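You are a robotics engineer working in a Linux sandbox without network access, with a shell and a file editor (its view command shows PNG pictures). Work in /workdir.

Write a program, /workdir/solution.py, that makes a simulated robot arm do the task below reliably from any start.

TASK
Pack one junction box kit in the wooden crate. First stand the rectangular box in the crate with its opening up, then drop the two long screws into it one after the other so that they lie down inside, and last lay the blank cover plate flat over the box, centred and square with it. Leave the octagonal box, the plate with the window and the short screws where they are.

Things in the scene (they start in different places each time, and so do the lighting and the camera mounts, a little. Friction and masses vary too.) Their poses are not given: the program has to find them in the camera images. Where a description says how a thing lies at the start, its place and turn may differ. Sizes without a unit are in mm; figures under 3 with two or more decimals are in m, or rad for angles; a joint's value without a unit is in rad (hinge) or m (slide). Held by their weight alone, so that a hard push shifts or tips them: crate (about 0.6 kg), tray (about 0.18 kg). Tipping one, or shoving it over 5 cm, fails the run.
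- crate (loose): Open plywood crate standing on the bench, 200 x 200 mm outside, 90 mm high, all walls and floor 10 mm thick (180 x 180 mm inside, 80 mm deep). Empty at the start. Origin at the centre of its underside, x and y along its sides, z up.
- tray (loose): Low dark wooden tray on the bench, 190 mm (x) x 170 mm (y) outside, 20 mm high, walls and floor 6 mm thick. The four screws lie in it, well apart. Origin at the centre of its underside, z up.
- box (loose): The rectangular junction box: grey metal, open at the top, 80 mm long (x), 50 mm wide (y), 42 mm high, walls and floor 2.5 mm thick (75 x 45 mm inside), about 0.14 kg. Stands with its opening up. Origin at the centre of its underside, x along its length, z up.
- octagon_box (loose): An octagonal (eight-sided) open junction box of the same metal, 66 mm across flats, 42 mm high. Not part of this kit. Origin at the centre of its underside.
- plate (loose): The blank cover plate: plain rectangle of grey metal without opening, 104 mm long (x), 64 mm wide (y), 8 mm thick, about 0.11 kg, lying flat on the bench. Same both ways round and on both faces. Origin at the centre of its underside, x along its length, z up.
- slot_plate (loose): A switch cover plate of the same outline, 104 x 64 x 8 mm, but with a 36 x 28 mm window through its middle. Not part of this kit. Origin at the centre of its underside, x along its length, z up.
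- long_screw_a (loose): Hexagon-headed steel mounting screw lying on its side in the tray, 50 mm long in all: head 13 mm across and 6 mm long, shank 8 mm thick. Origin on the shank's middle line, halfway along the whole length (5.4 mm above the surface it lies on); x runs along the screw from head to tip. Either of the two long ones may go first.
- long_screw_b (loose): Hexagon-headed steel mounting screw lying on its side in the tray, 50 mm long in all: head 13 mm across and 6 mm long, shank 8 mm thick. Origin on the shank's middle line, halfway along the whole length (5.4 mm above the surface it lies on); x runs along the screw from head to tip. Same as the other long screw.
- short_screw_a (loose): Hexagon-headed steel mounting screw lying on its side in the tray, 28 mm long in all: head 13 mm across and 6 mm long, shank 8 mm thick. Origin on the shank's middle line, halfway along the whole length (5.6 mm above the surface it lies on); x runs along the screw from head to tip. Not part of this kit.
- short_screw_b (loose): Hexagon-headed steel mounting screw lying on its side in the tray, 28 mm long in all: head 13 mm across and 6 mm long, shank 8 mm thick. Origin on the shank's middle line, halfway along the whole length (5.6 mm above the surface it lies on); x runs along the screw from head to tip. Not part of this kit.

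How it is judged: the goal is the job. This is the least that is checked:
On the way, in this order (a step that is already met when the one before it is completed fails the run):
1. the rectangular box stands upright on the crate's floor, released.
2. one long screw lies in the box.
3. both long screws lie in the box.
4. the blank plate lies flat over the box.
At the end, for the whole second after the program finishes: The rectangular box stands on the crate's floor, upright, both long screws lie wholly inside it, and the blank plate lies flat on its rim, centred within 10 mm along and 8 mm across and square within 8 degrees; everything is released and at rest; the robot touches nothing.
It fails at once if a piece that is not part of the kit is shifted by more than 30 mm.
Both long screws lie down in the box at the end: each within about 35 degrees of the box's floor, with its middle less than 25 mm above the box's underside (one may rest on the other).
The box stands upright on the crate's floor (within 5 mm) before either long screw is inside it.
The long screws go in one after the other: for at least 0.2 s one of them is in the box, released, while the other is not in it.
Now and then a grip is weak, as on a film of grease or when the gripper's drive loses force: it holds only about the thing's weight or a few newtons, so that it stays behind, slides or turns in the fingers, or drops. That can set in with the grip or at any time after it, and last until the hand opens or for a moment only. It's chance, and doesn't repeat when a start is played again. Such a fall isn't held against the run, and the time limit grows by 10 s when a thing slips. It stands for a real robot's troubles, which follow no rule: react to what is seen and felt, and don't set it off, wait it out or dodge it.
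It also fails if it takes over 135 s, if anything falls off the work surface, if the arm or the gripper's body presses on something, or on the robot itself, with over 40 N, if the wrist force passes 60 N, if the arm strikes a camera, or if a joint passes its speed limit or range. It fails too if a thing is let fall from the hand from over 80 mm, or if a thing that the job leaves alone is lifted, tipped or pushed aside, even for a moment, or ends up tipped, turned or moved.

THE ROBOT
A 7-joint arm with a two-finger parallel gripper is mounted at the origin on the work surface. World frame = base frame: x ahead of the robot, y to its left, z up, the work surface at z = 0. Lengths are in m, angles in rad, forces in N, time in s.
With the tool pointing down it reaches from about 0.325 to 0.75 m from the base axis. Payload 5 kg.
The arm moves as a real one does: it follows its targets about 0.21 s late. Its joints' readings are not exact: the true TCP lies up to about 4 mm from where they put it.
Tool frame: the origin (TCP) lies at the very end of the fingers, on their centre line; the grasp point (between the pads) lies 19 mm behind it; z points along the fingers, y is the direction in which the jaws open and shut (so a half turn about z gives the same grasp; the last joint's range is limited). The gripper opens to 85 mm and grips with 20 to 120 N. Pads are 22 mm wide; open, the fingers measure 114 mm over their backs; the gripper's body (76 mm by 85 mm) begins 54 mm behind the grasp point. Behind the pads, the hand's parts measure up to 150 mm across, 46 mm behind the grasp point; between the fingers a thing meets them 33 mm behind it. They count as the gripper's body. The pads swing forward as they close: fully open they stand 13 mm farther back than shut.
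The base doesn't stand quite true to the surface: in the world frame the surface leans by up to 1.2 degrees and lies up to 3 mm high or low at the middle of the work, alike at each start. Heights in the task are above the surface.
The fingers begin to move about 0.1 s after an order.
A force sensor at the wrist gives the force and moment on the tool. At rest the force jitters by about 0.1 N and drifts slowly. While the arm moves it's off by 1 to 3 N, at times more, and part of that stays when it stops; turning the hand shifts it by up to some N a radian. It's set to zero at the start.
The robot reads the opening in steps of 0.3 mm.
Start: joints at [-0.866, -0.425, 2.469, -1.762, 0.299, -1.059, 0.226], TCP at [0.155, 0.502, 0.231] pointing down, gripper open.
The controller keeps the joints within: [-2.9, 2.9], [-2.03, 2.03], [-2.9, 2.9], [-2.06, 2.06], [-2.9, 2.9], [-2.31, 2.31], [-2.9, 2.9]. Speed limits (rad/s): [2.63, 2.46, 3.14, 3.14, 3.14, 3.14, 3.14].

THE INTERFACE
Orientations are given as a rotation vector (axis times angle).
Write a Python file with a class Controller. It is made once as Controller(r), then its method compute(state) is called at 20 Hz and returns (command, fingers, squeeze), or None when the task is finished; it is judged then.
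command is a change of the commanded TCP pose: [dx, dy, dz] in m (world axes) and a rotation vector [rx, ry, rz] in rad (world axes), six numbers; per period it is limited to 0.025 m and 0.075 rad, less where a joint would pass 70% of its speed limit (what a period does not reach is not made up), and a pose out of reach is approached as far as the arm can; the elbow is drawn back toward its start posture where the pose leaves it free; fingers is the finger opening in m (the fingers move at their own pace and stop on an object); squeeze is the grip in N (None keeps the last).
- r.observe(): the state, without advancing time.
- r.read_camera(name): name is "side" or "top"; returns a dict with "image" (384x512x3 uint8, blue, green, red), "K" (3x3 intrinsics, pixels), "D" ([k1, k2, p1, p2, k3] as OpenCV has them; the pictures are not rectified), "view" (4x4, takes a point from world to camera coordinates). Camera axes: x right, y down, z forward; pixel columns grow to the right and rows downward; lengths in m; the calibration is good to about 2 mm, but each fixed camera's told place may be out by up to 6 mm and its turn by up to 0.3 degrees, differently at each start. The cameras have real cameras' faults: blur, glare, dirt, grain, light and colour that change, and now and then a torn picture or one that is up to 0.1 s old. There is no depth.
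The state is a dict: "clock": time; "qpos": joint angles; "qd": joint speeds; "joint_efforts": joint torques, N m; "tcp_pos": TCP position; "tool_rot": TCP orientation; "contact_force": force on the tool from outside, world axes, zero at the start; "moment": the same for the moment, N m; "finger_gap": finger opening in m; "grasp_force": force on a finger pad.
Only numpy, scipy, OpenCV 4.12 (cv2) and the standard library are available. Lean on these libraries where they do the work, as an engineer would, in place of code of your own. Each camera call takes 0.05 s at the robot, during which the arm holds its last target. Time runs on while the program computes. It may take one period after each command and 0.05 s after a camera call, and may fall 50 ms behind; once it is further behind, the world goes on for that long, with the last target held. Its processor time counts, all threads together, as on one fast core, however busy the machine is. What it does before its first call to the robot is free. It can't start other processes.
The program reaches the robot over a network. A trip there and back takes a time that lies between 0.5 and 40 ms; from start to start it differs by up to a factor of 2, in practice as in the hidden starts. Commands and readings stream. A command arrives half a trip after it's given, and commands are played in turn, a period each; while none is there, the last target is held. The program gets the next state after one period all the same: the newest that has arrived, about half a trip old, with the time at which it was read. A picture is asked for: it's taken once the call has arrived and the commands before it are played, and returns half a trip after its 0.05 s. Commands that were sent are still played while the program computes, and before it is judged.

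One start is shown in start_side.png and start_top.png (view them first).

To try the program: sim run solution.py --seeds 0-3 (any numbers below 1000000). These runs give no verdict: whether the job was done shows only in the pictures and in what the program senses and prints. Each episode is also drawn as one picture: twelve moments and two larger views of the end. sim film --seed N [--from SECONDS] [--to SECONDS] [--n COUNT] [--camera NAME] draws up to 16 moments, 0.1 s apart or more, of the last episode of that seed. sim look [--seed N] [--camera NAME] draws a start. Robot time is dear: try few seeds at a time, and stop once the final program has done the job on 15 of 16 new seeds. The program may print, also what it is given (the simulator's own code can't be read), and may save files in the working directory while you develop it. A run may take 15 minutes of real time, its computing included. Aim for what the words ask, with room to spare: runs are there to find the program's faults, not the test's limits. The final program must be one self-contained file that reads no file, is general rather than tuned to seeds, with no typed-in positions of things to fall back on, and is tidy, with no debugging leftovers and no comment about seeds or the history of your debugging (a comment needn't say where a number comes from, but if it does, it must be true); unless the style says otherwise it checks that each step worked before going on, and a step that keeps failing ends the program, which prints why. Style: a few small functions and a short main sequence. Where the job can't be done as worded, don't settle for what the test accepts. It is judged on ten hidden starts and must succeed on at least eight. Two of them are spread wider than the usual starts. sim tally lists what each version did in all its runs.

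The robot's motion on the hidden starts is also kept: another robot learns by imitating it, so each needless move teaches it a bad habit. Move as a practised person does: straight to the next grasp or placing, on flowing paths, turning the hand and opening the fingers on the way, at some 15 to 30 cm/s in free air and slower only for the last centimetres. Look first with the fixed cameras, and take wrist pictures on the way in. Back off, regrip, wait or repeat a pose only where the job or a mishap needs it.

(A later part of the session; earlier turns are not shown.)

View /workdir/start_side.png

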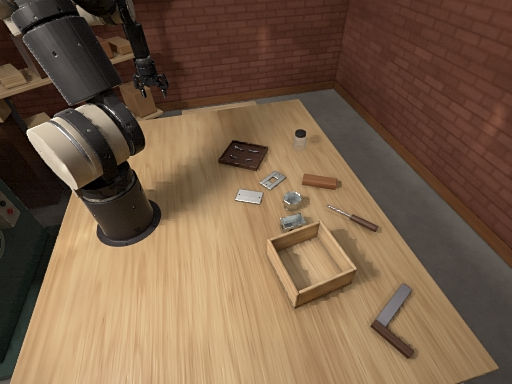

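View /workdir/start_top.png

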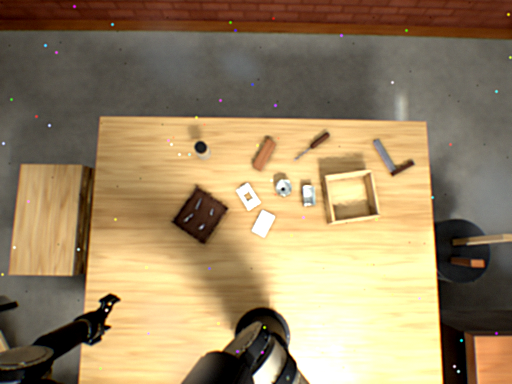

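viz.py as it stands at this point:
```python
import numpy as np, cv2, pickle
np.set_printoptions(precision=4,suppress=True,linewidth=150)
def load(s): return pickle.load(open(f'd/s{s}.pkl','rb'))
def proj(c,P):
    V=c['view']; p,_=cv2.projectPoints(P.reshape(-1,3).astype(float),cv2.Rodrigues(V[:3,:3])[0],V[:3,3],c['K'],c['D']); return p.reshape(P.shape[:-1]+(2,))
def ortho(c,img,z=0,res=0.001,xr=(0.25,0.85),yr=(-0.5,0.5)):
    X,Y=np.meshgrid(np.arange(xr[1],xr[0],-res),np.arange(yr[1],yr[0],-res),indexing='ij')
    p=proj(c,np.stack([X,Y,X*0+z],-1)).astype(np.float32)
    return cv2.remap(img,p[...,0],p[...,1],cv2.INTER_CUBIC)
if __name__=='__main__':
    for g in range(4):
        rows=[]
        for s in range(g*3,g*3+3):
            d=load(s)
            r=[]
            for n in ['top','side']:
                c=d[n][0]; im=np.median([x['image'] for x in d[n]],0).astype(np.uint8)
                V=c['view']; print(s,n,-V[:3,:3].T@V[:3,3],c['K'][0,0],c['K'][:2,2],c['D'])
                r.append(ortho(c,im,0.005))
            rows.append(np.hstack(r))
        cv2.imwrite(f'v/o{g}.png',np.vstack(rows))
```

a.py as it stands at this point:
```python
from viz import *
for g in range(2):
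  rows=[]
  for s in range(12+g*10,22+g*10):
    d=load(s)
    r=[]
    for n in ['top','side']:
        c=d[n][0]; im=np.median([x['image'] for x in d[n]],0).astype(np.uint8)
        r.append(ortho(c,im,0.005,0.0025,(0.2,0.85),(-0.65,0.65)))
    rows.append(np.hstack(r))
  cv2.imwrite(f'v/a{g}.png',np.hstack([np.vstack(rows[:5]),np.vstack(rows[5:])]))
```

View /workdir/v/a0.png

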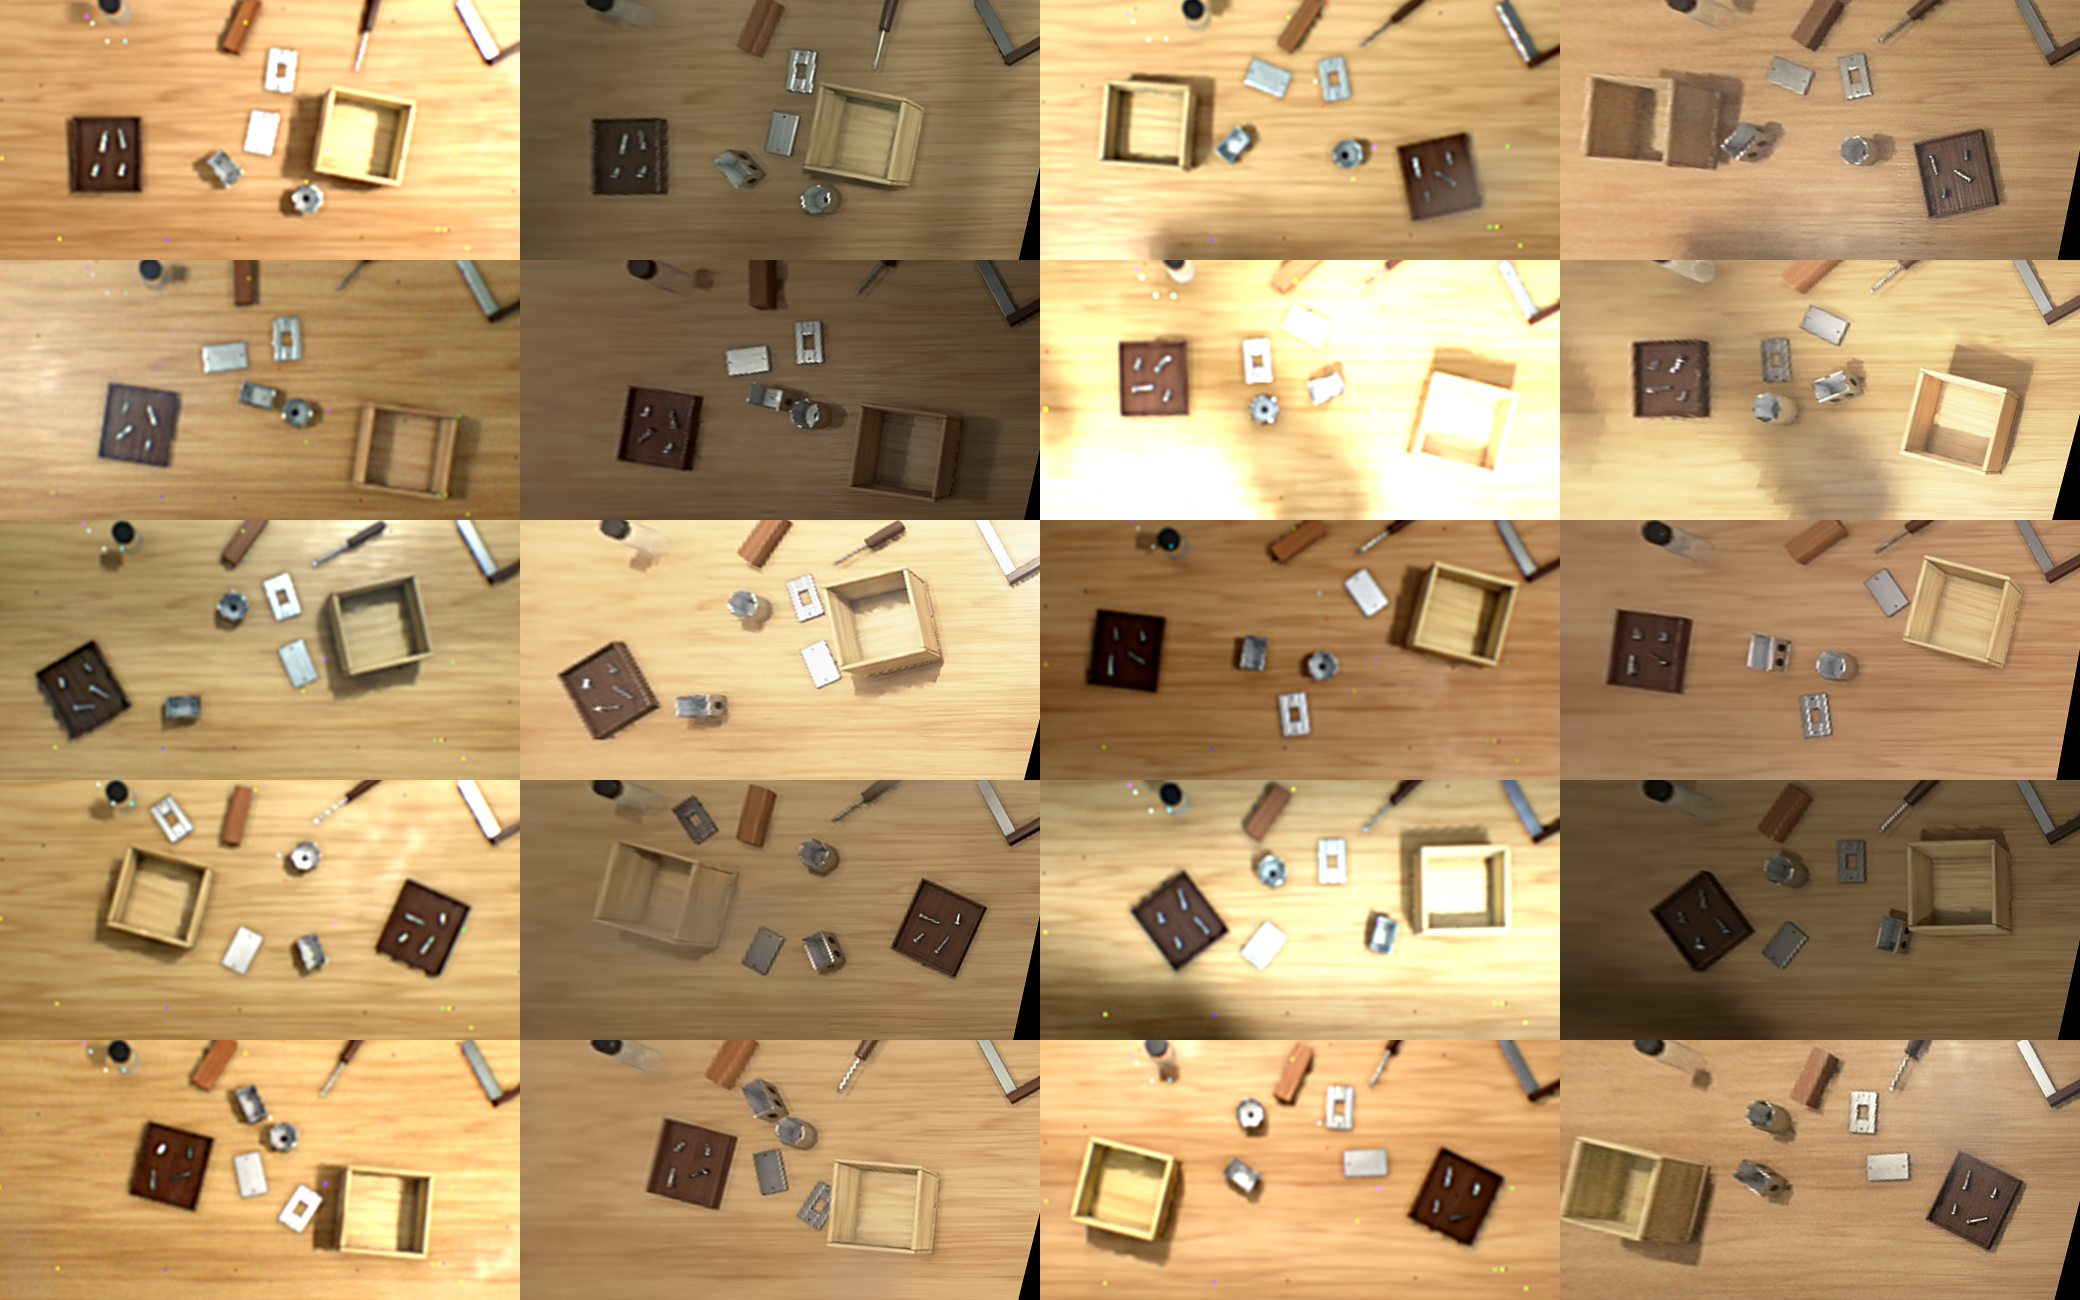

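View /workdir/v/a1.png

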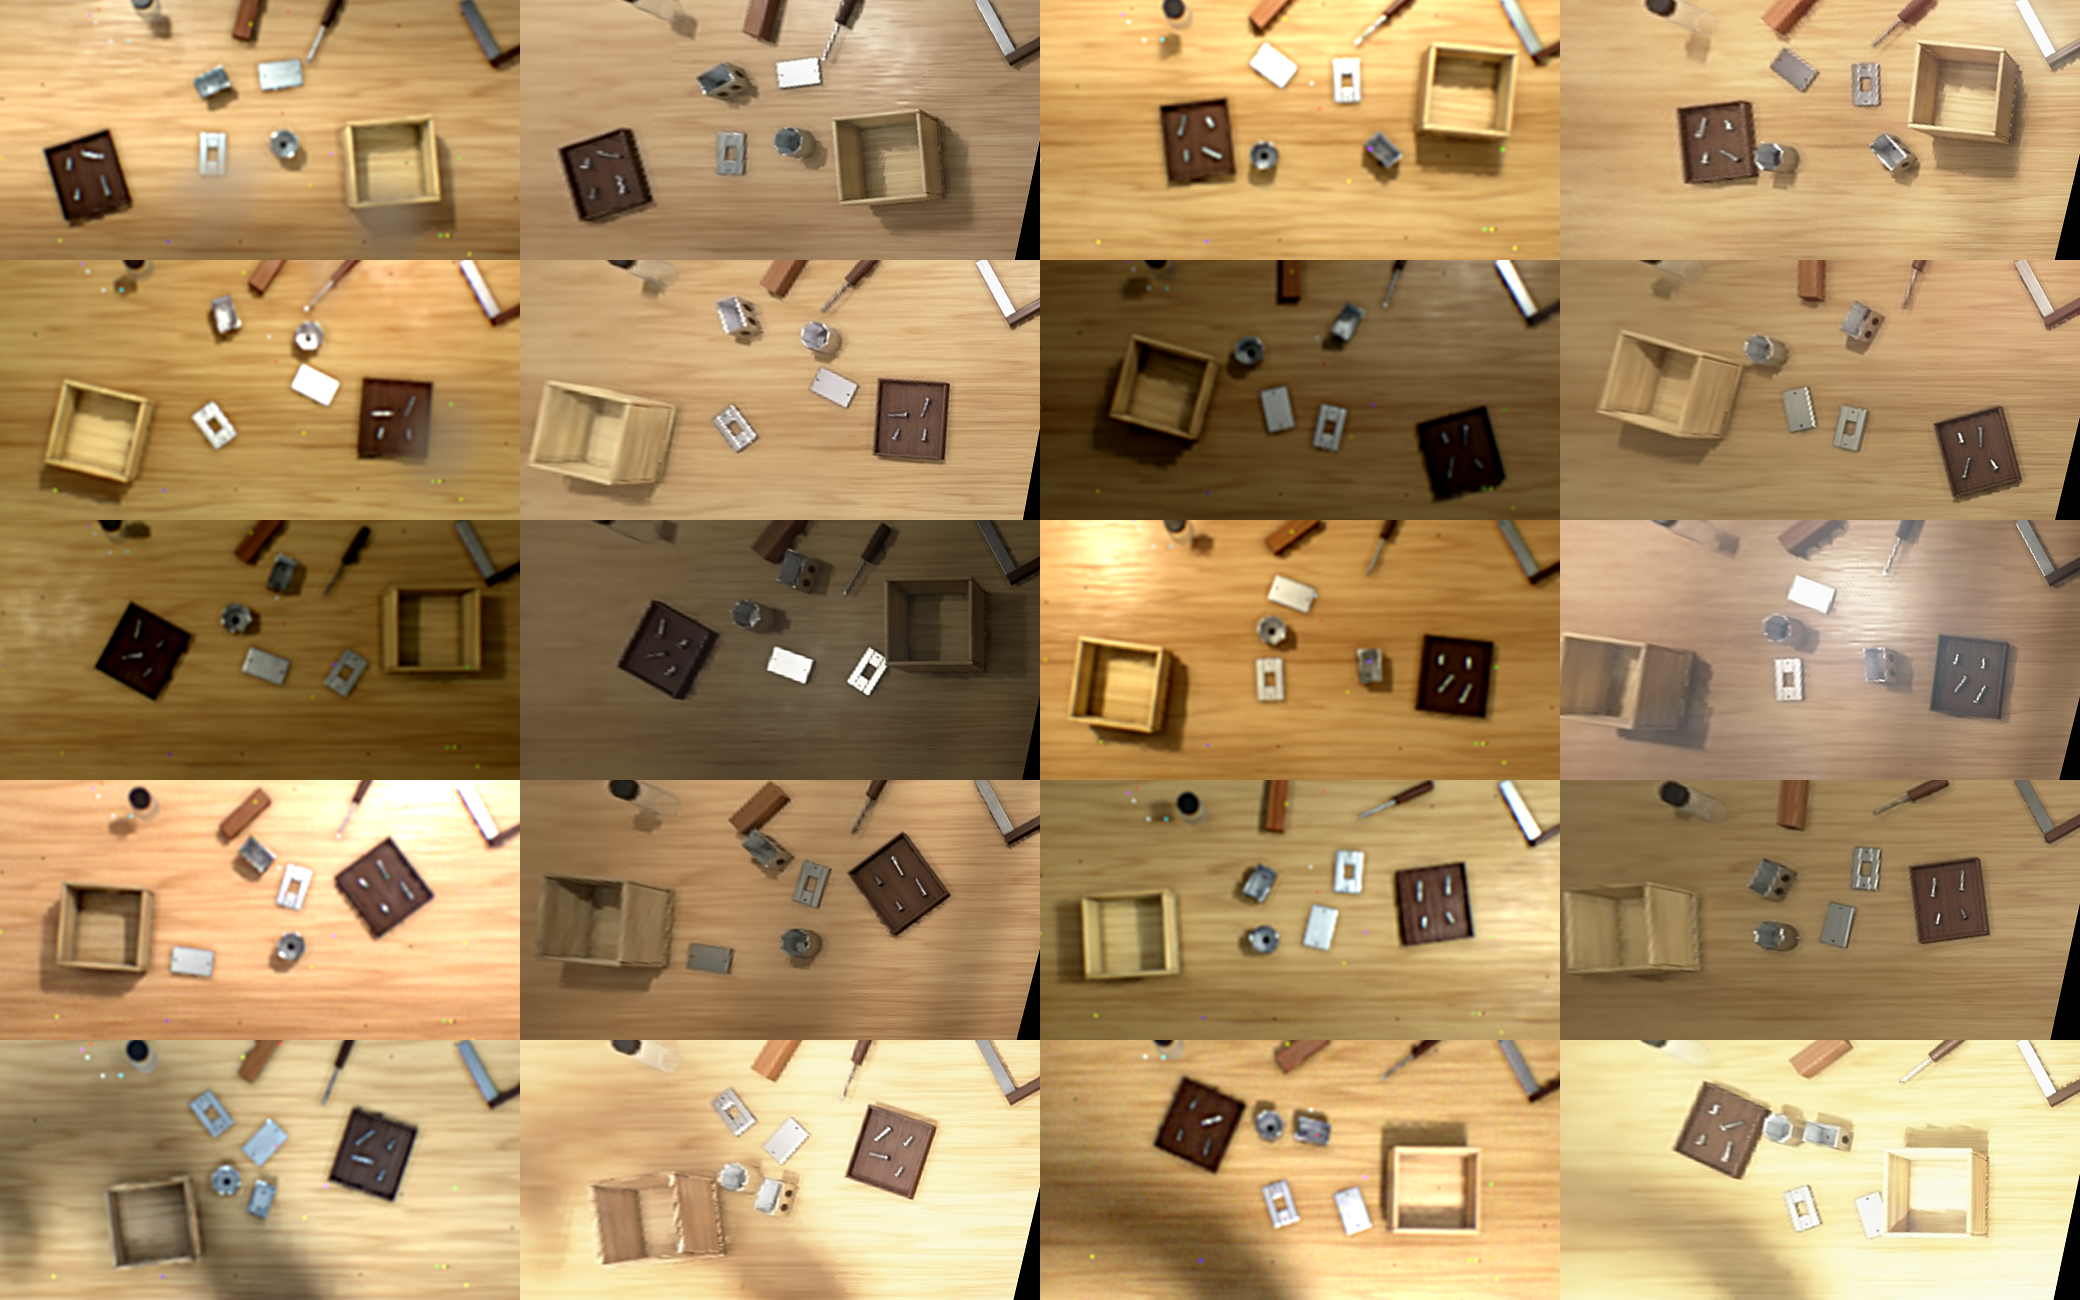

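```bash
cd /workdir; cat > a.py <<'E'
from viz import *
for g in range(1):
  rows=[]
  for s in [4,8,9,10,11,18,26,28,29,31]:
    d=load(s)
    r=[]
    for n in ['top','side']:
        c=d[n][0]; im=np.mean([x['image'] for x in d[n]],0).astype(np.float32)
        o=ortho(c,im,0.005,0.0025,(0.2,0.85),(-0.65,0.65))
        o=np.log(np.maximum(o,0)+8)
        ch=o[...,0]-o[...,2]
        u=np.clip(ch*100+170,0,255).astype(np.uint8)
        bg=(cv2.medianBlur(u,75).astype(np.float32)-170)/100
        m=ch-bg
        print(s,n,np.percentile(m,[50,90,98,99]),np.median(ch))
        r.append(np.clip(m/np.percentile(m,99)*190+50,0,255).astype(np.uint8))
    rows.append(np.hstack(r))
  cv2.imwrite(f'v/a{g}.png',np.hstack([np.vstack(rows[:5]),np.vstack(rows[5:])]))
E
python3 a.py
```

View /workdir/v/a0.png

```text
4 top [0.0044 0.0855 0.6727 0.7501] -0.75071645
4 side [0.0033 0.0725 0.4499 0.5109] -0.8857937
8 top [0.0048 0.1934 0.9286 0.9602] -1.0265462
8 side [0.0034 0.049  0.4655 0.484 ] -0.5478468
9 top [0.0002 0.092  0.2326 0.2941] -0.19946694
9 side [0.0047 0.0575 0.3937 0.4198] -0.52700424
10 top [0.0054 0.1006 0.7254 0.7845] -0.6167424
10 side [0.0051 0.0812 0.3877 0.4724] -0.47049153
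11 top [0.     0.0438 0.1038 0.1584] -0.100874424
11 side [0.0037 0.0563 0.3831 0.4295] -0.6293752
18 top [0.     0.0912 0.31   0.4827] -0.20663095
18 side [0.0036 0.0703 0.3859 0.4302] -0.46329737
26 top [0.0051 0.0671 0.6355 0.6815] -0.42272305
26 side [0.0011 0.0686 0.2812 0.3413] -0.3784356
28 top [0.005  0.143  0.8833 0.9491] -0.9263048
28 side [0.0046 0.0439 0.3868 0.4313] -0.55208635
29 top [0.0066 0.1094 0.689  0.7795] -0.94340277
29 side [0.004  0.0979 0.2391 0.2885] -0.3497033
31 top [0.0027 0.0959 0.6111 0.6698] -0.63351154
31 side [0.0039 0.0635 0.2495 0.2751] -0.3332429
```

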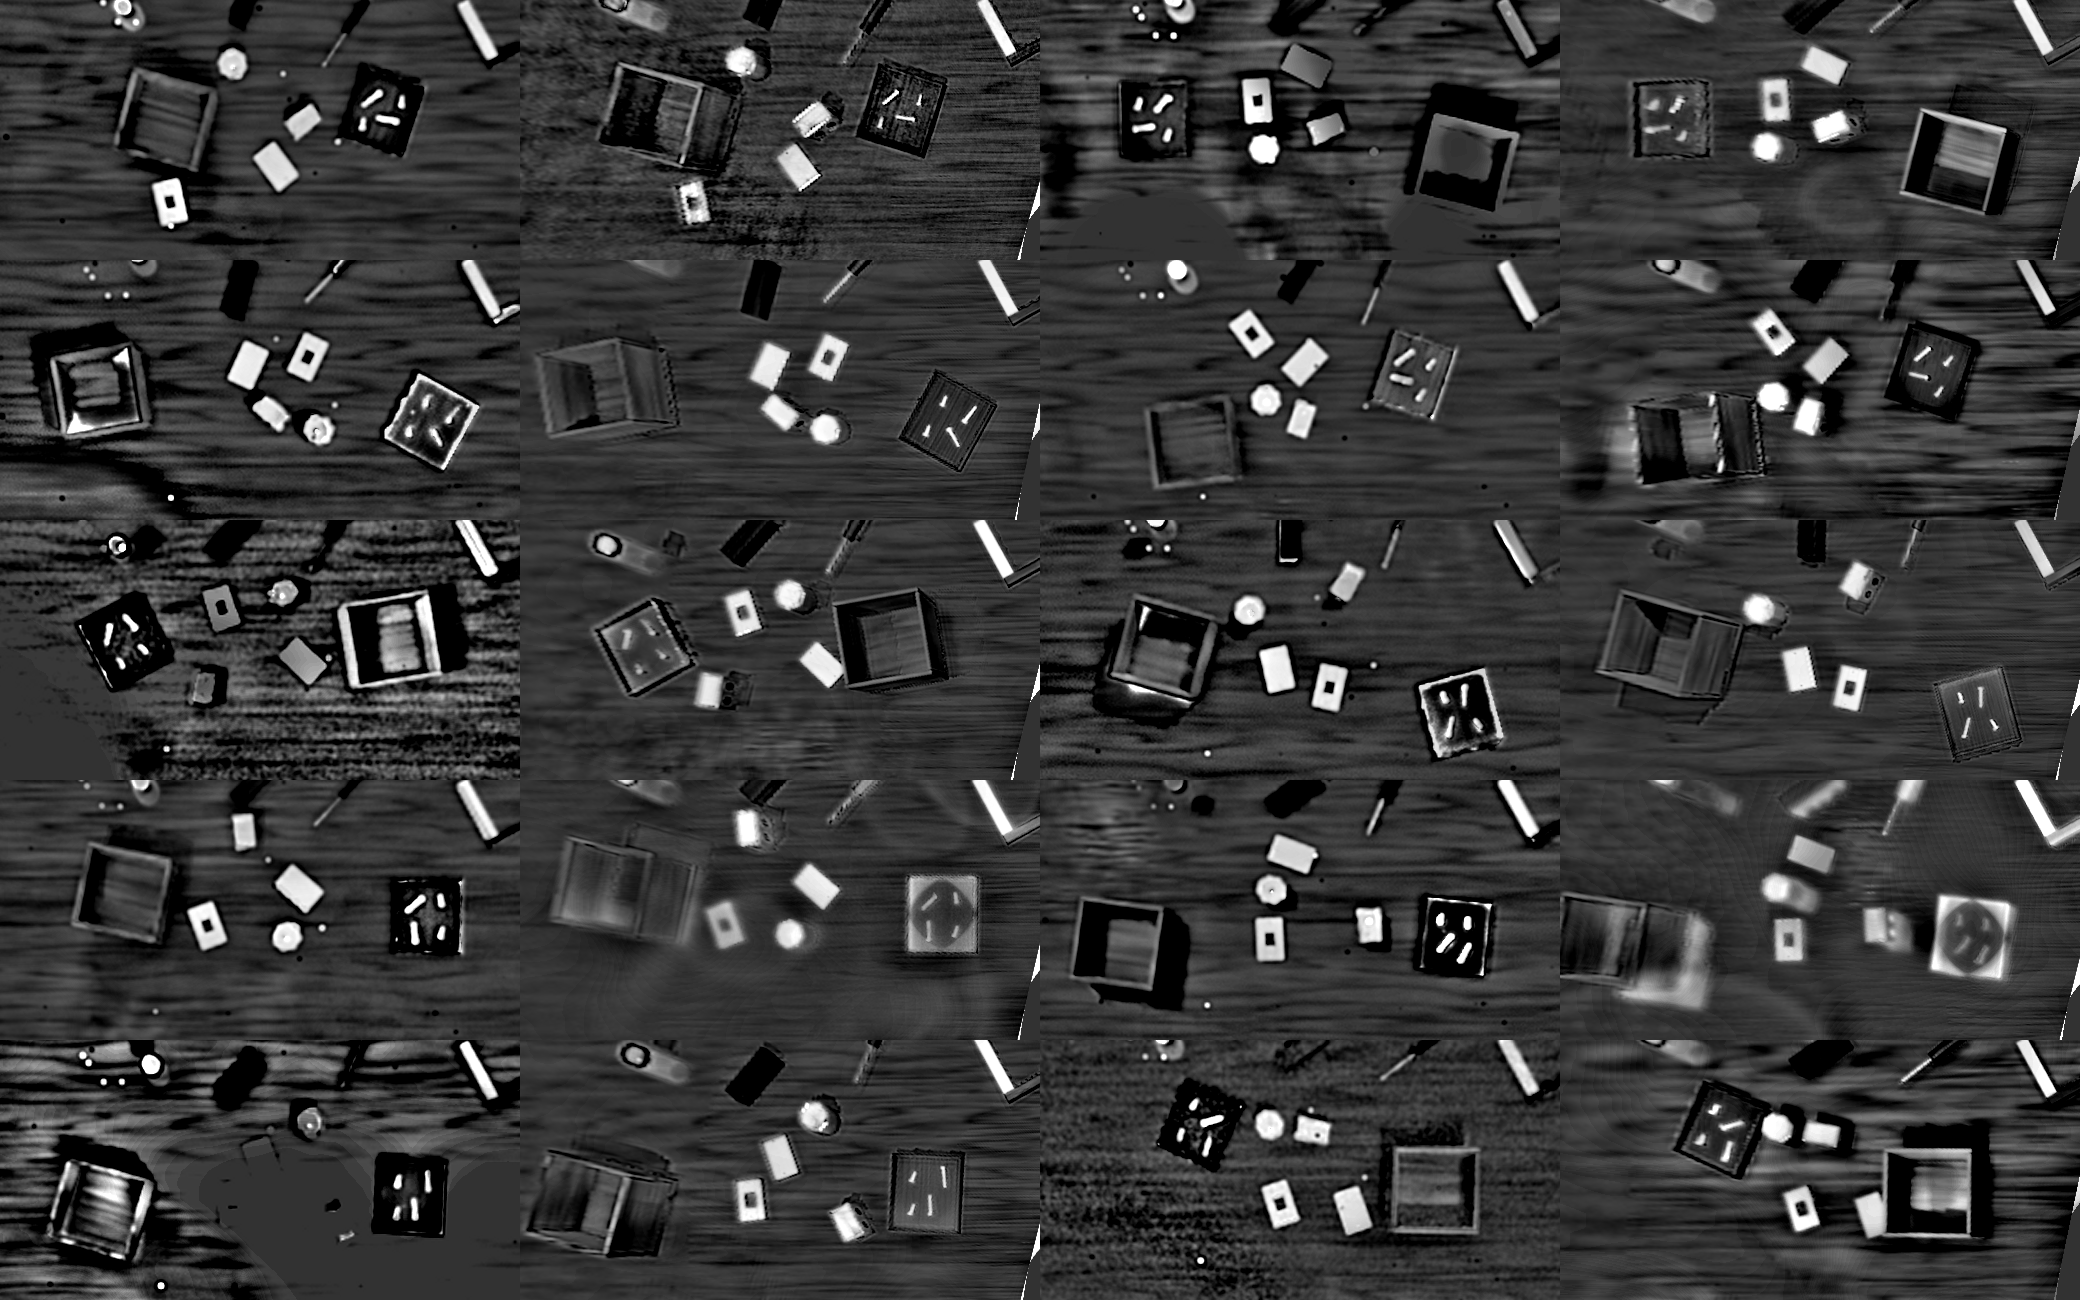

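```bash
cd /workdir; cat > vis.py <<'E'
import itertools
from collections import namedtuple
import cv2
import numpy as np
cv2.setNumThreads(1)

BENCH = np.array([0.0, 0.0, 0.0])

def bench(xy):
    return BENCH[0] * xy[0] + BENCH[1] * xy[1] + BENCH[2]

def turn(yaw):
    return np.array([[np.cos(yaw), -np.sin(yaw)], [np.sin(yaw), np.cos(yaw)]])

def rectangle(length, width):
    return np.array([[1, 1], [-1, 1], [-1, -1], [1, -1]]) * [length / 2, width / 2]

def screw_outline(length):
    half = np.array([[-length / 2, .006], [.006 - length / 2, .006], [.006 - length / 2, .004], [length / 2, .004]])
    return np.vstack([half, half[::-1] * [1, -1]])

Shape = namedtuple("Shape", "outlines height period cues")
Pose = namedtuple("Pose", "xy yaw score")
METAL = (1.0, 0.0, 0.35)
OCTAGON = np.array([turn(np.pi / 8 + k * np.pi / 4)[:, 0] for k in range(8)]) * .033 / np.cos(np.pi / 8)
SHAPES = {
    "crate": Shape([rectangle(.2, .2), rectangle(.18, .18)], .09, np.pi / 2, (.5, .5, .5)),
    "tray": Shape([rectangle(.19, .17)], .018, np.pi, (0, -1, 0)),
    "box": Shape([rectangle(.08, .05)], .042, np.pi, METAL),
    "octagon": Shape([OCTAGON], .042, np.pi / 4, METAL),
    "plate": Shape([rectangle(.104, .064)], .008, np.pi, METAL),
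    "slot_plate": Shape([rectangle(.104, .064), rectangle(.036, .028)], .008, np.pi, METAL),
    "long": Shape([screw_outline(.05)], .012, 2 * np.pi, (.6, .6, 0)),
    "short": Shape([screw_outline(.028)], .012, 2 * np.pi, (.6, .6, 0)),
}

class View:
    def __init__(self, frames):
        self.K, self.D, self.view = (np.asarray(frames[0][k], float) for k in ("K", "D", "view"))
        stack = np.sort([f["image"] for f in frames], axis=0)
        middle = stack[1:-1] if len(frames) > 2 else stack
        self.image = middle.mean(axis=0, dtype=np.float32)
        self.shift = np.zeros(2)

    def plan(self, centre, half, height, step):
        n = np.round(np.asarray(half) / step).astype(int) * np.ones(2, int)
        x, y = centre + self.shift - n * step
        plane = np.array([[step, 0, x], [0, step, y], [BENCH[0] * step, BENCH[1] * step, bench((x, y)) + height], [0, 0, 1]])
        maps = cv2.initUndistortRectifyMap(self.K, self.D, np.linalg.inv(self.view[:3] @ plane), np.eye(3), tuple(2 * n + 1), cv2.CV_32FC1)
        return cv2.remap(self.image, *maps, cv2.INTER_LINEAR, borderMode=cv2.BORDER_REPLICATE)

def gradient(image, sigma):
    smooth = cv2.GaussianBlur(image, (0, 0), sigma)
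    return np.dstack([cv2.Sobel(smooth, -1, 1, 0, scale=1 / 8), cv2.Sobel(smooth, -1, 0, 1, scale=1 / 8)])

def doubled(g):
    gx, gy = g[..., 0], g[..., 1]
    return np.dstack([gx * gx - gy * gy, 2 * gx * gy]) / (np.hypot(gx, gy)[..., None] + 1e-6)

def edge_map(plan, step, cues):
    blue, green, red = cv2.split(np.log(plan + 8))
    edges = []
    for channel, floor in ((blue - red, 4.0), ((blue + green + red) / 3, 8.0)):
        g = gradient(channel, max(.6, .0015 / step)) / step
        power = cv2.GaussianBlur(g[..., 0] ** 2 + g[..., 1] ** 2, (0, 0), .008 / step)
        edges.append(g / np.sqrt(power + floor ** 2)[..., None])
    grey, light = edges
    return np.dstack([cues[0] * grey + cues[1] * light, cues[2] * doubled(light)]).astype(np.float32)

def template(shape, yaw, step):
    n = int(np.linalg.norm(shape.outlines[0], axis=1).max() / step) + 3
    mask = np.zeros((4 * (2 * n + 1),) * 2, np.uint8)
    cv2.fillPoly(mask, [np.round(((o @ turn(yaw).T / step + n) * 4 + 1.5) * 16).astype(np.int32) for o in shape.outlines], 255, shift=4)
    g = gradient(cv2.resize(mask.astype(np.float32), None, fx=.25, fy=.25, interpolation=cv2.INTER_AREA), .6)
    return np.dstack([g, doubled(g)]) / np.hypot(g[..., 0], g[..., 1]).sum()

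def match(views, shape, centre, half, yaws, step, height=None):
    templates = [template(shape, yaw, step) for yaw in yaws]
    n = np.round(np.asarray(half) / step) + len(templates[0]) // 2
    edges = sum(edge_map(v.plan(centre, n * step, height or shape.height, step), step, shape.cues) for v in views) / len(views)
    return np.array([cv2.matchTemplate(edges, t, cv2.TM_CCORR) for t in templates])

def peaks(scores, centre, yaws, step, count=1, apart=.03):
    best, found = scores.max(axis=0), []
    for _ in range(count):
        _, score, _, (i, j) = cv2.minMaxLoc(best)
        offset = np.array([i, j]) - np.array(best.shape[::-1]) // 2
        found.append(Pose(centre + offset * step, yaws[scores[:, j, i].argmax()], score))
        cv2.circle(best, (i, j), int(apart / step), -1, -1)
    return found

def search(views, name, centre, half, count=1, step=.005):
    shape = SHAPES[name]
    radius = np.linalg.norm(shape.outlines[0], axis=1).max()
    yaws = np.linspace(0, shape.period, int(shape.period * radius / (2 * step)) + 1, endpoint=False)
    return peaks(match(views, shape, centre, half, yaws, step), centre, yaws, step, count)

def refine(views, name, pose, half=.012, height=None):
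    shape = SHAPES[name]
    radius = np.linalg.norm(shape.outlines[0], axis=1).max()
    step = .002 if radius > .1 else .001
    yaws = pose.yaw + np.arange(-4, 5) * .002 / radius
    return peaks(match(views, shape, pose.xy, half, yaws, step, height), pose.xy, yaws, step)[0]

WORK=np.array([.53,0]); HALF=np.array([.25,.56])
E
cat > t1.py <<'E'
import time,sys,pickle
from vis import *
from viz import load
np.set_printoptions(precision=1,suppress=True,linewidth=200)
res={}
for s in range(32):
    d=load(s); t=time.process_time()
    V=[View(d[n][:4]) for n in ('top','side')]
    C={n:search(V,n,WORK,HALF,4) for n in ['crate','tray','box','octagon','plate','slot_plate']}
    t1=time.process_time()-t
    M=['box','octagon','plate','slot_plate']
    best=max((c for c in itertools.product(*[C[n] for n in M]) if all(np.linalg.norm(a.xy-b.xy)>.05 for a,b in itertools.combinations(c,2))),key=lambda c:sum(p.score for p in c))
    P=dict(zip(M,best)); P['crate']=C['crate'][0];P['tray']=C['tray'][0]
    print(s,'%.2f'%t1,' | '.join(n[:4]+' %.2f/%.2f'%(P[n].score,max(c.score for c in C[n] if c is not P[n])) for n in P))
    R={n:[refine([v],n,P[n]) for v in V] for n in P}
    res[s]=R
    print('     %.2f'%(time.process_time()-t),' | '.join('%s %s %.0f %.2f %.2f'%(n[:4],(b.xy-a.xy)*1000,np.degrees(b.yaw-a.yaw),a.score,b.score) for n,(a,b) in R.items()))
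pickle.dump(res,open('res.pkl','wb'))
E
python3 t1.py
```

```text
0 0.82 box 1.22/0.72 | octa 1.10/0.84 | plat 1.40/1.27 | slot 1.24/1.05 | crat 0.72/0.46 | tray 0.93/0.46
     1.29 box [-3. -4.] 2 1.69 1.57 | octa [-6. -6.] -6 1.57 1.57 | plat [-5. -4.] 0 1.86 2.28 | slot [-4. -6.] 2 1.63 1.89 | crat [ -6. -14.] 0 1.19 1.10 | tray [-6. -6.] -1 1.17 1.45
1 0.79 box 1.09/0.73 | octa 1.14/0.84 | plat 1.13/0.99 | slot 0.95/0.86 | crat 0.79/0.43 | tray 0.77/0.67
     1.25 box [-2. -8.] -2 1.38 1.33 | octa [  0. -14.] -6 1.73 1.23 | plat [ 4. -9.] 0 1.89 1.61 | slot [  2. -15.] -2 1.82 1.65 | crat [  4. -10.] 0 1.32 1.38 | tray [-4.  0.] 1 1.20 0.55
2 0.79 box 1.22/0.76 | octa 1.21/0.83 | plat 1.39/1.33 | slot 1.31/1.06 | crat 0.86/0.43 | tray 0.97/0.65
     1.24 box [6. 5.] -2 1.56 1.42 | octa [5. 4.] -3 1.45 1.59 | plat [4. 3.] -2 1.84 2.05 | slot [4. 0.] 2 1.78 1.86 | crat [ 2. -2.] 0 1.18 1.17 | tray [4. 0.] 0 1.41 1.37
3 0.76 box 1.18/0.78 | octa 1.18/0.89 | plat 1.33/1.32 | slot 1.32/1.01 | crat 0.88/0.50 | tray 0.72/0.49
     1.22 box [4. 3.] 2 1.45 1.20 | octa [3. 0.] 0 1.55 1.15 | plat [3. 2.] 0 1.79 2.25 | slot [3. 4.] 0 1.83 2.11 | crat [4. 8.] 0 1.23 1.36 | tray [  2. -18.] 1 1.20 1.23
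4 0.78 box 1.15/0.79 | octa 1.09/0.85 | plat 1.33/1.06 | slot 1.01/0.99 | crat 0.97/0.48 | tray 0.89/0.51
     1.23 box [ 0. -6.] 2 1.67 1.25 | octa [-3. -9.] 6 1.41 1.47 | plat [-2. -6.] 2 1.89 1.91 | slot [ -7. -12.] 2 1.41 1.05 | crat [-2. -8.] 1 1.25 1.19 | tray [-4. -8.] 0 1.26 1.35
5 0.75 box 1.20/0.74 | octa 1.24/0.85 | plat 1.37/1.06 | slot 1.00/1.03 | crat 0.95/0.60 | tray 0.89/0.55
     1.19 box [3. 3.] -5 1.57 1.55 | octa [1. 4.] -10 1.64 1.34 | plat [-2.  0.] 0 1.90 2.03 | slot [-1.  2.] -2 1.70 0.95 | crat [-2.  2.] 1 1.23 1.34 | tray [-2. -6.] 1 1.22 1.07
6 0.75 box 1.13/0.80 | octa 1.21/0.81 | plat 1.33/1.27 | slot 1.22/1.00 | crat 0.93/0.57 | tray 1.01/0.49
     1.20 box [ 0. 11.] -5 1.61 1.20 | octa [0. 7.] -19 1.87 1.62 | plat [3. 6.] 0 1.83 2.02 | slot [2. 5.] -2 1.75 1.69 | crat [4. 0.] 0 1.12 0.95 | tray [2. 2.] 1 1.24 1.19
7 0.78 box 1.16/0.76 | octa 1.24/0.80 | plat 1.36/1.33 | slot 1.32/1.04 | crat 1.04/0.62 | tray 0.87/0.48
     1.24 box [1. 3.] 2 1.62 1.16 | octa [2. 3.] -3 1.64 1.46 | plat [-2.  3.] 2 1.74 2.05 | slot [-2.  2.] 0 1.52 1.93 | crat [0. 8.] 0 1.42 1.57 | tray [-2. -8.] 1 1.17 1.24
8 0.78 box 1.18/0.82 | octa 1.27/0.78 | plat 1.28/1.31 | slot 1.30/0.97 | crat 0.77/0.43 | tray 1.04/0.48
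     1.23 box [-1. -7.] 2 1.48 1.40 | octa [-1. -4.] -3 1.54 1.74 | plat [-2. -8.] 0 1.80 1.77 | slot [-2. -5.] 0 1.72 1.78 | crat [  0. -14.] 0 1.34 1.06 | tray [ 0. -4.] 0 1.28 1.34
9 0.78 box 0.90/0.63 | octa 0.96/0.73 | plat 1.14/1.00 | slot 0.96/0.86 | crat 0.82/0.47 | tray 0.66/0.45
     1.23 box [-13.  -1.] 2 1.28 1.46 | octa [-12.   0.] 6 1.26 1.63 | plat [-10.  -2.] 0 1.46 2.06 | slot [-13.  -5.] -2 1.39 1.75 | crat [-8.  2.] 0 1.24 1.56 | tray [ 0. -4.] 0 1.27 0.50
10 0.77 box 1.16/0.77 | octa 1.16/0.81 | plat 1.30/1.32 | slot 1.27/0.99 | crat 0.89/0.41 | tray 1.03/0.55
     1.23 box [-1.  3.] -2 1.69 1.35 | octa [ 4. 11.] 10 1.65 1.51 | plat [8. 4.] 0 1.57 2.00 | slot [1. 3.] 0 1.75 1.50 | crat [0. 0.] -1 1.28 0.93 | tray [2. 0.] 0 1.34 1.32
11 0.75 box 0.75/0.60 | octa 0.87/0.59 | plat 0.66/0.66 | slot 0.65/0.49 | crat 0.70/0.32 | tray 0.83/0.45
     1.21 box [ 2. -6.] 5 0.49 1.45 | octa [4. 2.] -10 1.00 1.31 | plat [3. 9.] 6 0.20 1.63 | slot [ 5. -3.] 0 0.18 1.62 | crat [4. 0.] 0 0.93 1.02 | tray [ 6. -4.] 1 1.14 1.23
12 0.76 box 1.19/0.85 | octa 1.26/0.83 | plat 1.35/1.33 | slot 1.30/1.02 | crat 1.01/0.51 | tray 0.80/0.57
     1.21 box [-3. -7.] 2 1.73 1.42 | octa [-5.  0.] 10 1.39 1.76 | plat [-2. -1.] 0 1.59 2.17 | slot [-2. -1.] 0 1.45 1.92 | crat [ 0. -4.] 0 1.33 1.57 | tray [-6. -6.] 0 1.21 0.81
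13 0.77 box 1.16/0.76 | octa 1.15/0.77 | plat 1.18/1.25 | slot 1.20/0.89 | crat 0.70/0.46 | tray 0.63/0.48
     1.21 box [-6. -4.] -2 1.73 1.69 | octa [-7. -6.] 3 1.48 1.61 | plat [ -9. -10.] 0 1.90 2.22 | slot [-8. -8.] 0 1.59 2.13 | crat [-8. -2.] 0 1.24 1.35 | tray [-10. -14.] 0 1.10 1.08
14 0.76 box 1.16/0.78 | octa 1.12/0.75 | plat 1.22/1.15 | slot 1.10/0.93 | crat 0.74/0.38 | tray 0.56/0.44
     1.21 box [ -1. -16.] 2 1.83 1.49 | octa [  1. -13.] 0 1.68 1.53 | plat [-2. -9.] 0 1.95 2.06 | slot [ -3. -10.] 0 1.52 1.88 | crat [ 0. -8.] 1 1.11 1.31 | tray [ -8. -14.] -1 1.21 0.77
15 0.79 box 1.23/0.76 | octa 1.24/0.88 | plat 1.40/1.17 | slot 1.12/1.06 | crat 0.87/0.43 | tray 1.00/0.50
     1.24 box [-1. -3.] 0 1.62 1.41 | octa [ 1. -8.] -3 1.74 1.52 | plat [-3. -2.] 0 1.97 1.52 | slot [-2. -9.] 4 1.82 1.10 | crat [  0. -10.] 0 1.17 1.15 | tray [-2. -2.] 0 1.42 1.40
16 0.78 box 1.17/0.77 | octa 1.20/0.77 | plat 1.35/1.18 | slot 1.17/1.01 | crat 0.84/0.47 | tray 0.79/0.41
     1.22 box [ 9. -4.] -2 1.74 1.29 | octa [ 7. -5.] 0 1.65 1.52 | plat [ 8. -1.] -2 1.97 1.63 | slot [6. 1.] 0 1.67 1.46 | crat [6. 0.] 1 1.37 1.53 | tray [  0. -20.] 0 1.14 1.14
17 0.78 box 1.15/0.76 | octa 1.26/0.83 | plat 1.19/1.26 | slot 1.25/0.88 | crat 0.75/0.44 | tray 0.85/0.52
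     1.25 box [ 4. -2.] 2 1.75 1.31 | octa [5. 0.] -3 1.69 1.69 | plat [ 7. -6.] 0 1.90 1.80 | slot [ 6. -5.] 0 1.78 1.92 | crat [  2. -10.] 0 1.12 0.91 | tray [ 6. -6.] 0 1.27 1.23
18 0.77 box 1.19/0.82 | octa 1.21/0.81 | plat 1.18/1.34 | slot 1.28/0.89 | crat 0.90/0.45 | tray 0.89/0.52
     1.23 box [-3.  5.] 0 1.60 1.58 | octa [2. 3.] -3 1.53 1.44 | plat [ 2. -1.] 2 1.15 1.75 | slot [5. 2.] 0 1.51 1.60 | crat [-6.  4.] 0 1.06 1.56 | tray [ -6. -12.] -2 1.19 0.96
19 0.79 box 1.19/0.81 | octa 1.23/0.87 | plat 1.41/1.32 | slot 1.27/1.07 | crat 1.02/0.61 | tray 0.81/0.56
     1.24 box [-1. -8.] 0 1.46 1.49 | octa [  0. -10.] 6 1.57 1.73 | plat [ 0. -4.] 2 1.73 1.99 | slot [-4. -6.] 0 1.55 1.74 | crat [ 0. -4.] 0 1.33 1.61 | tray [0. 4.] 0 1.23 0.76
20 0.77 box 1.28/0.82 | octa 1.19/0.81 | plat 1.26/1.39 | slot 1.35/0.95 | crat 1.06/0.50 | tray 0.60/0.53
     1.24 box [-1. -1.] 2 1.65 1.60 | octa [ -5. -10.] -6 1.47 1.45 | plat [-3. -5.] 0 1.45 1.73 | slot [1. 0.] 0 1.64 1.81 | crat [0. 4.] 0 1.23 1.48 | tray [  6. -10.] 0 0.62 0.80
21 0.76 box 1.00/0.70 | octa 1.02/0.80 | plat 1.17/1.02 | slot 0.96/0.87 | crat 0.75/0.67 | tray 0.81/0.39
     1.22 box [ -6. -15.] 0 1.69 1.25 | octa [ -8. -15.] -3 1.82 1.15 | plat [-11.  -8.] 2 1.93 2.27 | slot [-11. -12.] 0 1.81 2.10 | crat [-2. 14.] 1 1.39 0.59 | tray [-10. -10.] 0 1.36 1.38
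22 0.78 box 1.22/0.87 | octa 1.29/0.88 | plat 1.40/1.38 | slot 1.35/1.06 | crat 0.98/0.54 | tray 0.83/0.43
     1.24 box [4. 3.] 2 1.67 1.18 | octa [5. 3.] -3 1.55 1.63 | plat [5. 1.] 0 1.86 2.21 | slot [1. 2.] 0 1.86 1.76 | crat [2. 4.] 0 1.27 1.53 | tray [ 4. -8.] 2 1.19 1.12
23 0.77 box 1.15/0.81 | octa 1.19/0.87 | plat 1.39/1.32 | slot 1.27/1.06 | crat 0.86/0.52 | tray 0.94/0.49
     1.23 box [-5. -5.] 5 1.41 1.31 | octa [-2. -1.] 0 1.62 1.65 | plat [-7.  1.] 0 1.66 2.12 | slot [-9. -1.] 2 1.40 1.76 | crat [ -8. -10.] 1 1.39 1.25 | tray [-2. -6.] 0 1.30 1.25
24 0.75 box 1.11/0.75 | octa 1.07/0.78 | plat 1.17/1.19 | slot 1.16/0.89 | crat 0.78/0.45 | tray 0.56/0.45
     1.20 box [ 4. -8.] 0 1.65 1.40 | octa [  5. -12.] -6 1.51 1.55 | plat [  2. -14.] 0 1.88 2.39 | slot [  3. -10.] 0 1.62 2.14 | crat [ 2. -8.] 0 1.34 1.37 | tray [  2. -20.] 0 0.74 0.82
25 0.76 box 1.11/0.87 | octa 1.21/0.81 | plat 1.25/1.17 | slot 1.16/0.94 | crat 0.83/0.46 | tray 0.94/0.44
     1.22 box [17.  4.] 0 1.76 1.28 | octa [9. 1.] -10 1.68 1.54 | plat [7. 6.] 0 1.97 1.54 | slot [7. 5.] 0 1.88 1.78 | crat [8. 4.] 0 1.09 1.14 | tray [ 8. -4.] -1 1.25 1.30
26 0.77 box 1.18/0.80 | octa 1.22/0.82 | plat 1.26/1.19 | slot 1.15/0.95 | crat 0.74/0.40 | tray 0.92/0.52
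     1.24 box [ 3. -4.] 0 1.67 1.47 | octa [ 2. -9.] 3 1.59 1.61 | plat [ 3. -4.] 0 1.93 1.85 | slot [ 3. -7.] 0 1.84 1.61 | crat [  0. -10.] -1 1.06 0.66 | tray [ 4. -8.] 1 1.26 1.42
27 0.78 box 1.21/0.76 | octa 1.21/0.81 | plat 1.22/1.30 | slot 1.26/0.91 | crat 0.91/0.52 | tray 0.71/0.54
     1.23 box [-5.  3.] -2 1.57 1.56 | octa [-3. -1.] -6 1.70 1.33 | plat [-11.  -1.] 0 1.65 1.49 | slot [-10.   1.] 0 1.59 1.85 | crat [-10.   4.] -1 1.35 1.57 | tray [ -2. -16.] -2 1.14 1.14
28 0.79 box 1.15/0.81 | octa 1.13/0.78 | plat 1.31/1.35 | slot 1.34/0.99 | crat 0.81/0.43 | tray 0.96/0.48
     1.25 box [ 2. -7.] 5 1.69 1.46 | octa [  0. -15.] -3 1.63 1.50 | plat [  1. -10.] 0 1.52 1.98 | slot [-3. -3.] 0 1.46 2.04 | crat [  0. -16.] 0 1.20 1.14 | tray [ 2. -4.] 0 1.17 1.28
29 0.78 box 1.07/0.80 | octa 1.18/0.83 | plat 1.41/1.44 | slot 1.40/1.06 | crat 0.88/0.40 | tray 0.96/0.56
     1.24 box [-3.  8.] 0 1.37 1.48 | octa [4. 7.] -3 1.47 1.32 | plat [ 0. -2.] 0 1.82 2.08 | slot [-1.  1.] 0 1.78 1.92 | crat [ 0. -2.] 0 1.16 1.02 | tray [-4.  0.] -1 1.39 1.16
30 0.78 box 1.16/0.82 | octa 1.21/0.86 | plat 1.28/1.27 | slot 1.24/0.96 | crat 0.82/0.61 | tray 0.87/0.44
     1.25 box [8. 2.] 0 1.48 1.35 | octa [ 7. -1.] 0 1.64 1.47 | plat [7. 4.] 2 1.88 1.94 | slot [8. 5.] -2 1.63 1.87 | crat [ 4. -2.] 0 1.08 1.03 | tray [ 6. -4.] 2 1.25 1.41
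31 0.77 box 0.99/0.78 | octa 1.10/0.77 | plat 1.08/1.15 | slot 1.10/0.81 | crat 0.83/0.43 | tray 0.75/0.54
     1.21 box [-15.  -6.] 5 1.50 1.76 | octa [-15.  -9.] -6 1.57 1.51 | plat [-11.  -4.] -2 1.85 1.37 | slot [-10.  -6.] 0 1.76 1.77 | crat [-10.  -2.] 0 1.44 1.37 | tray [-14. -10.] -1 1.17 0.74
```

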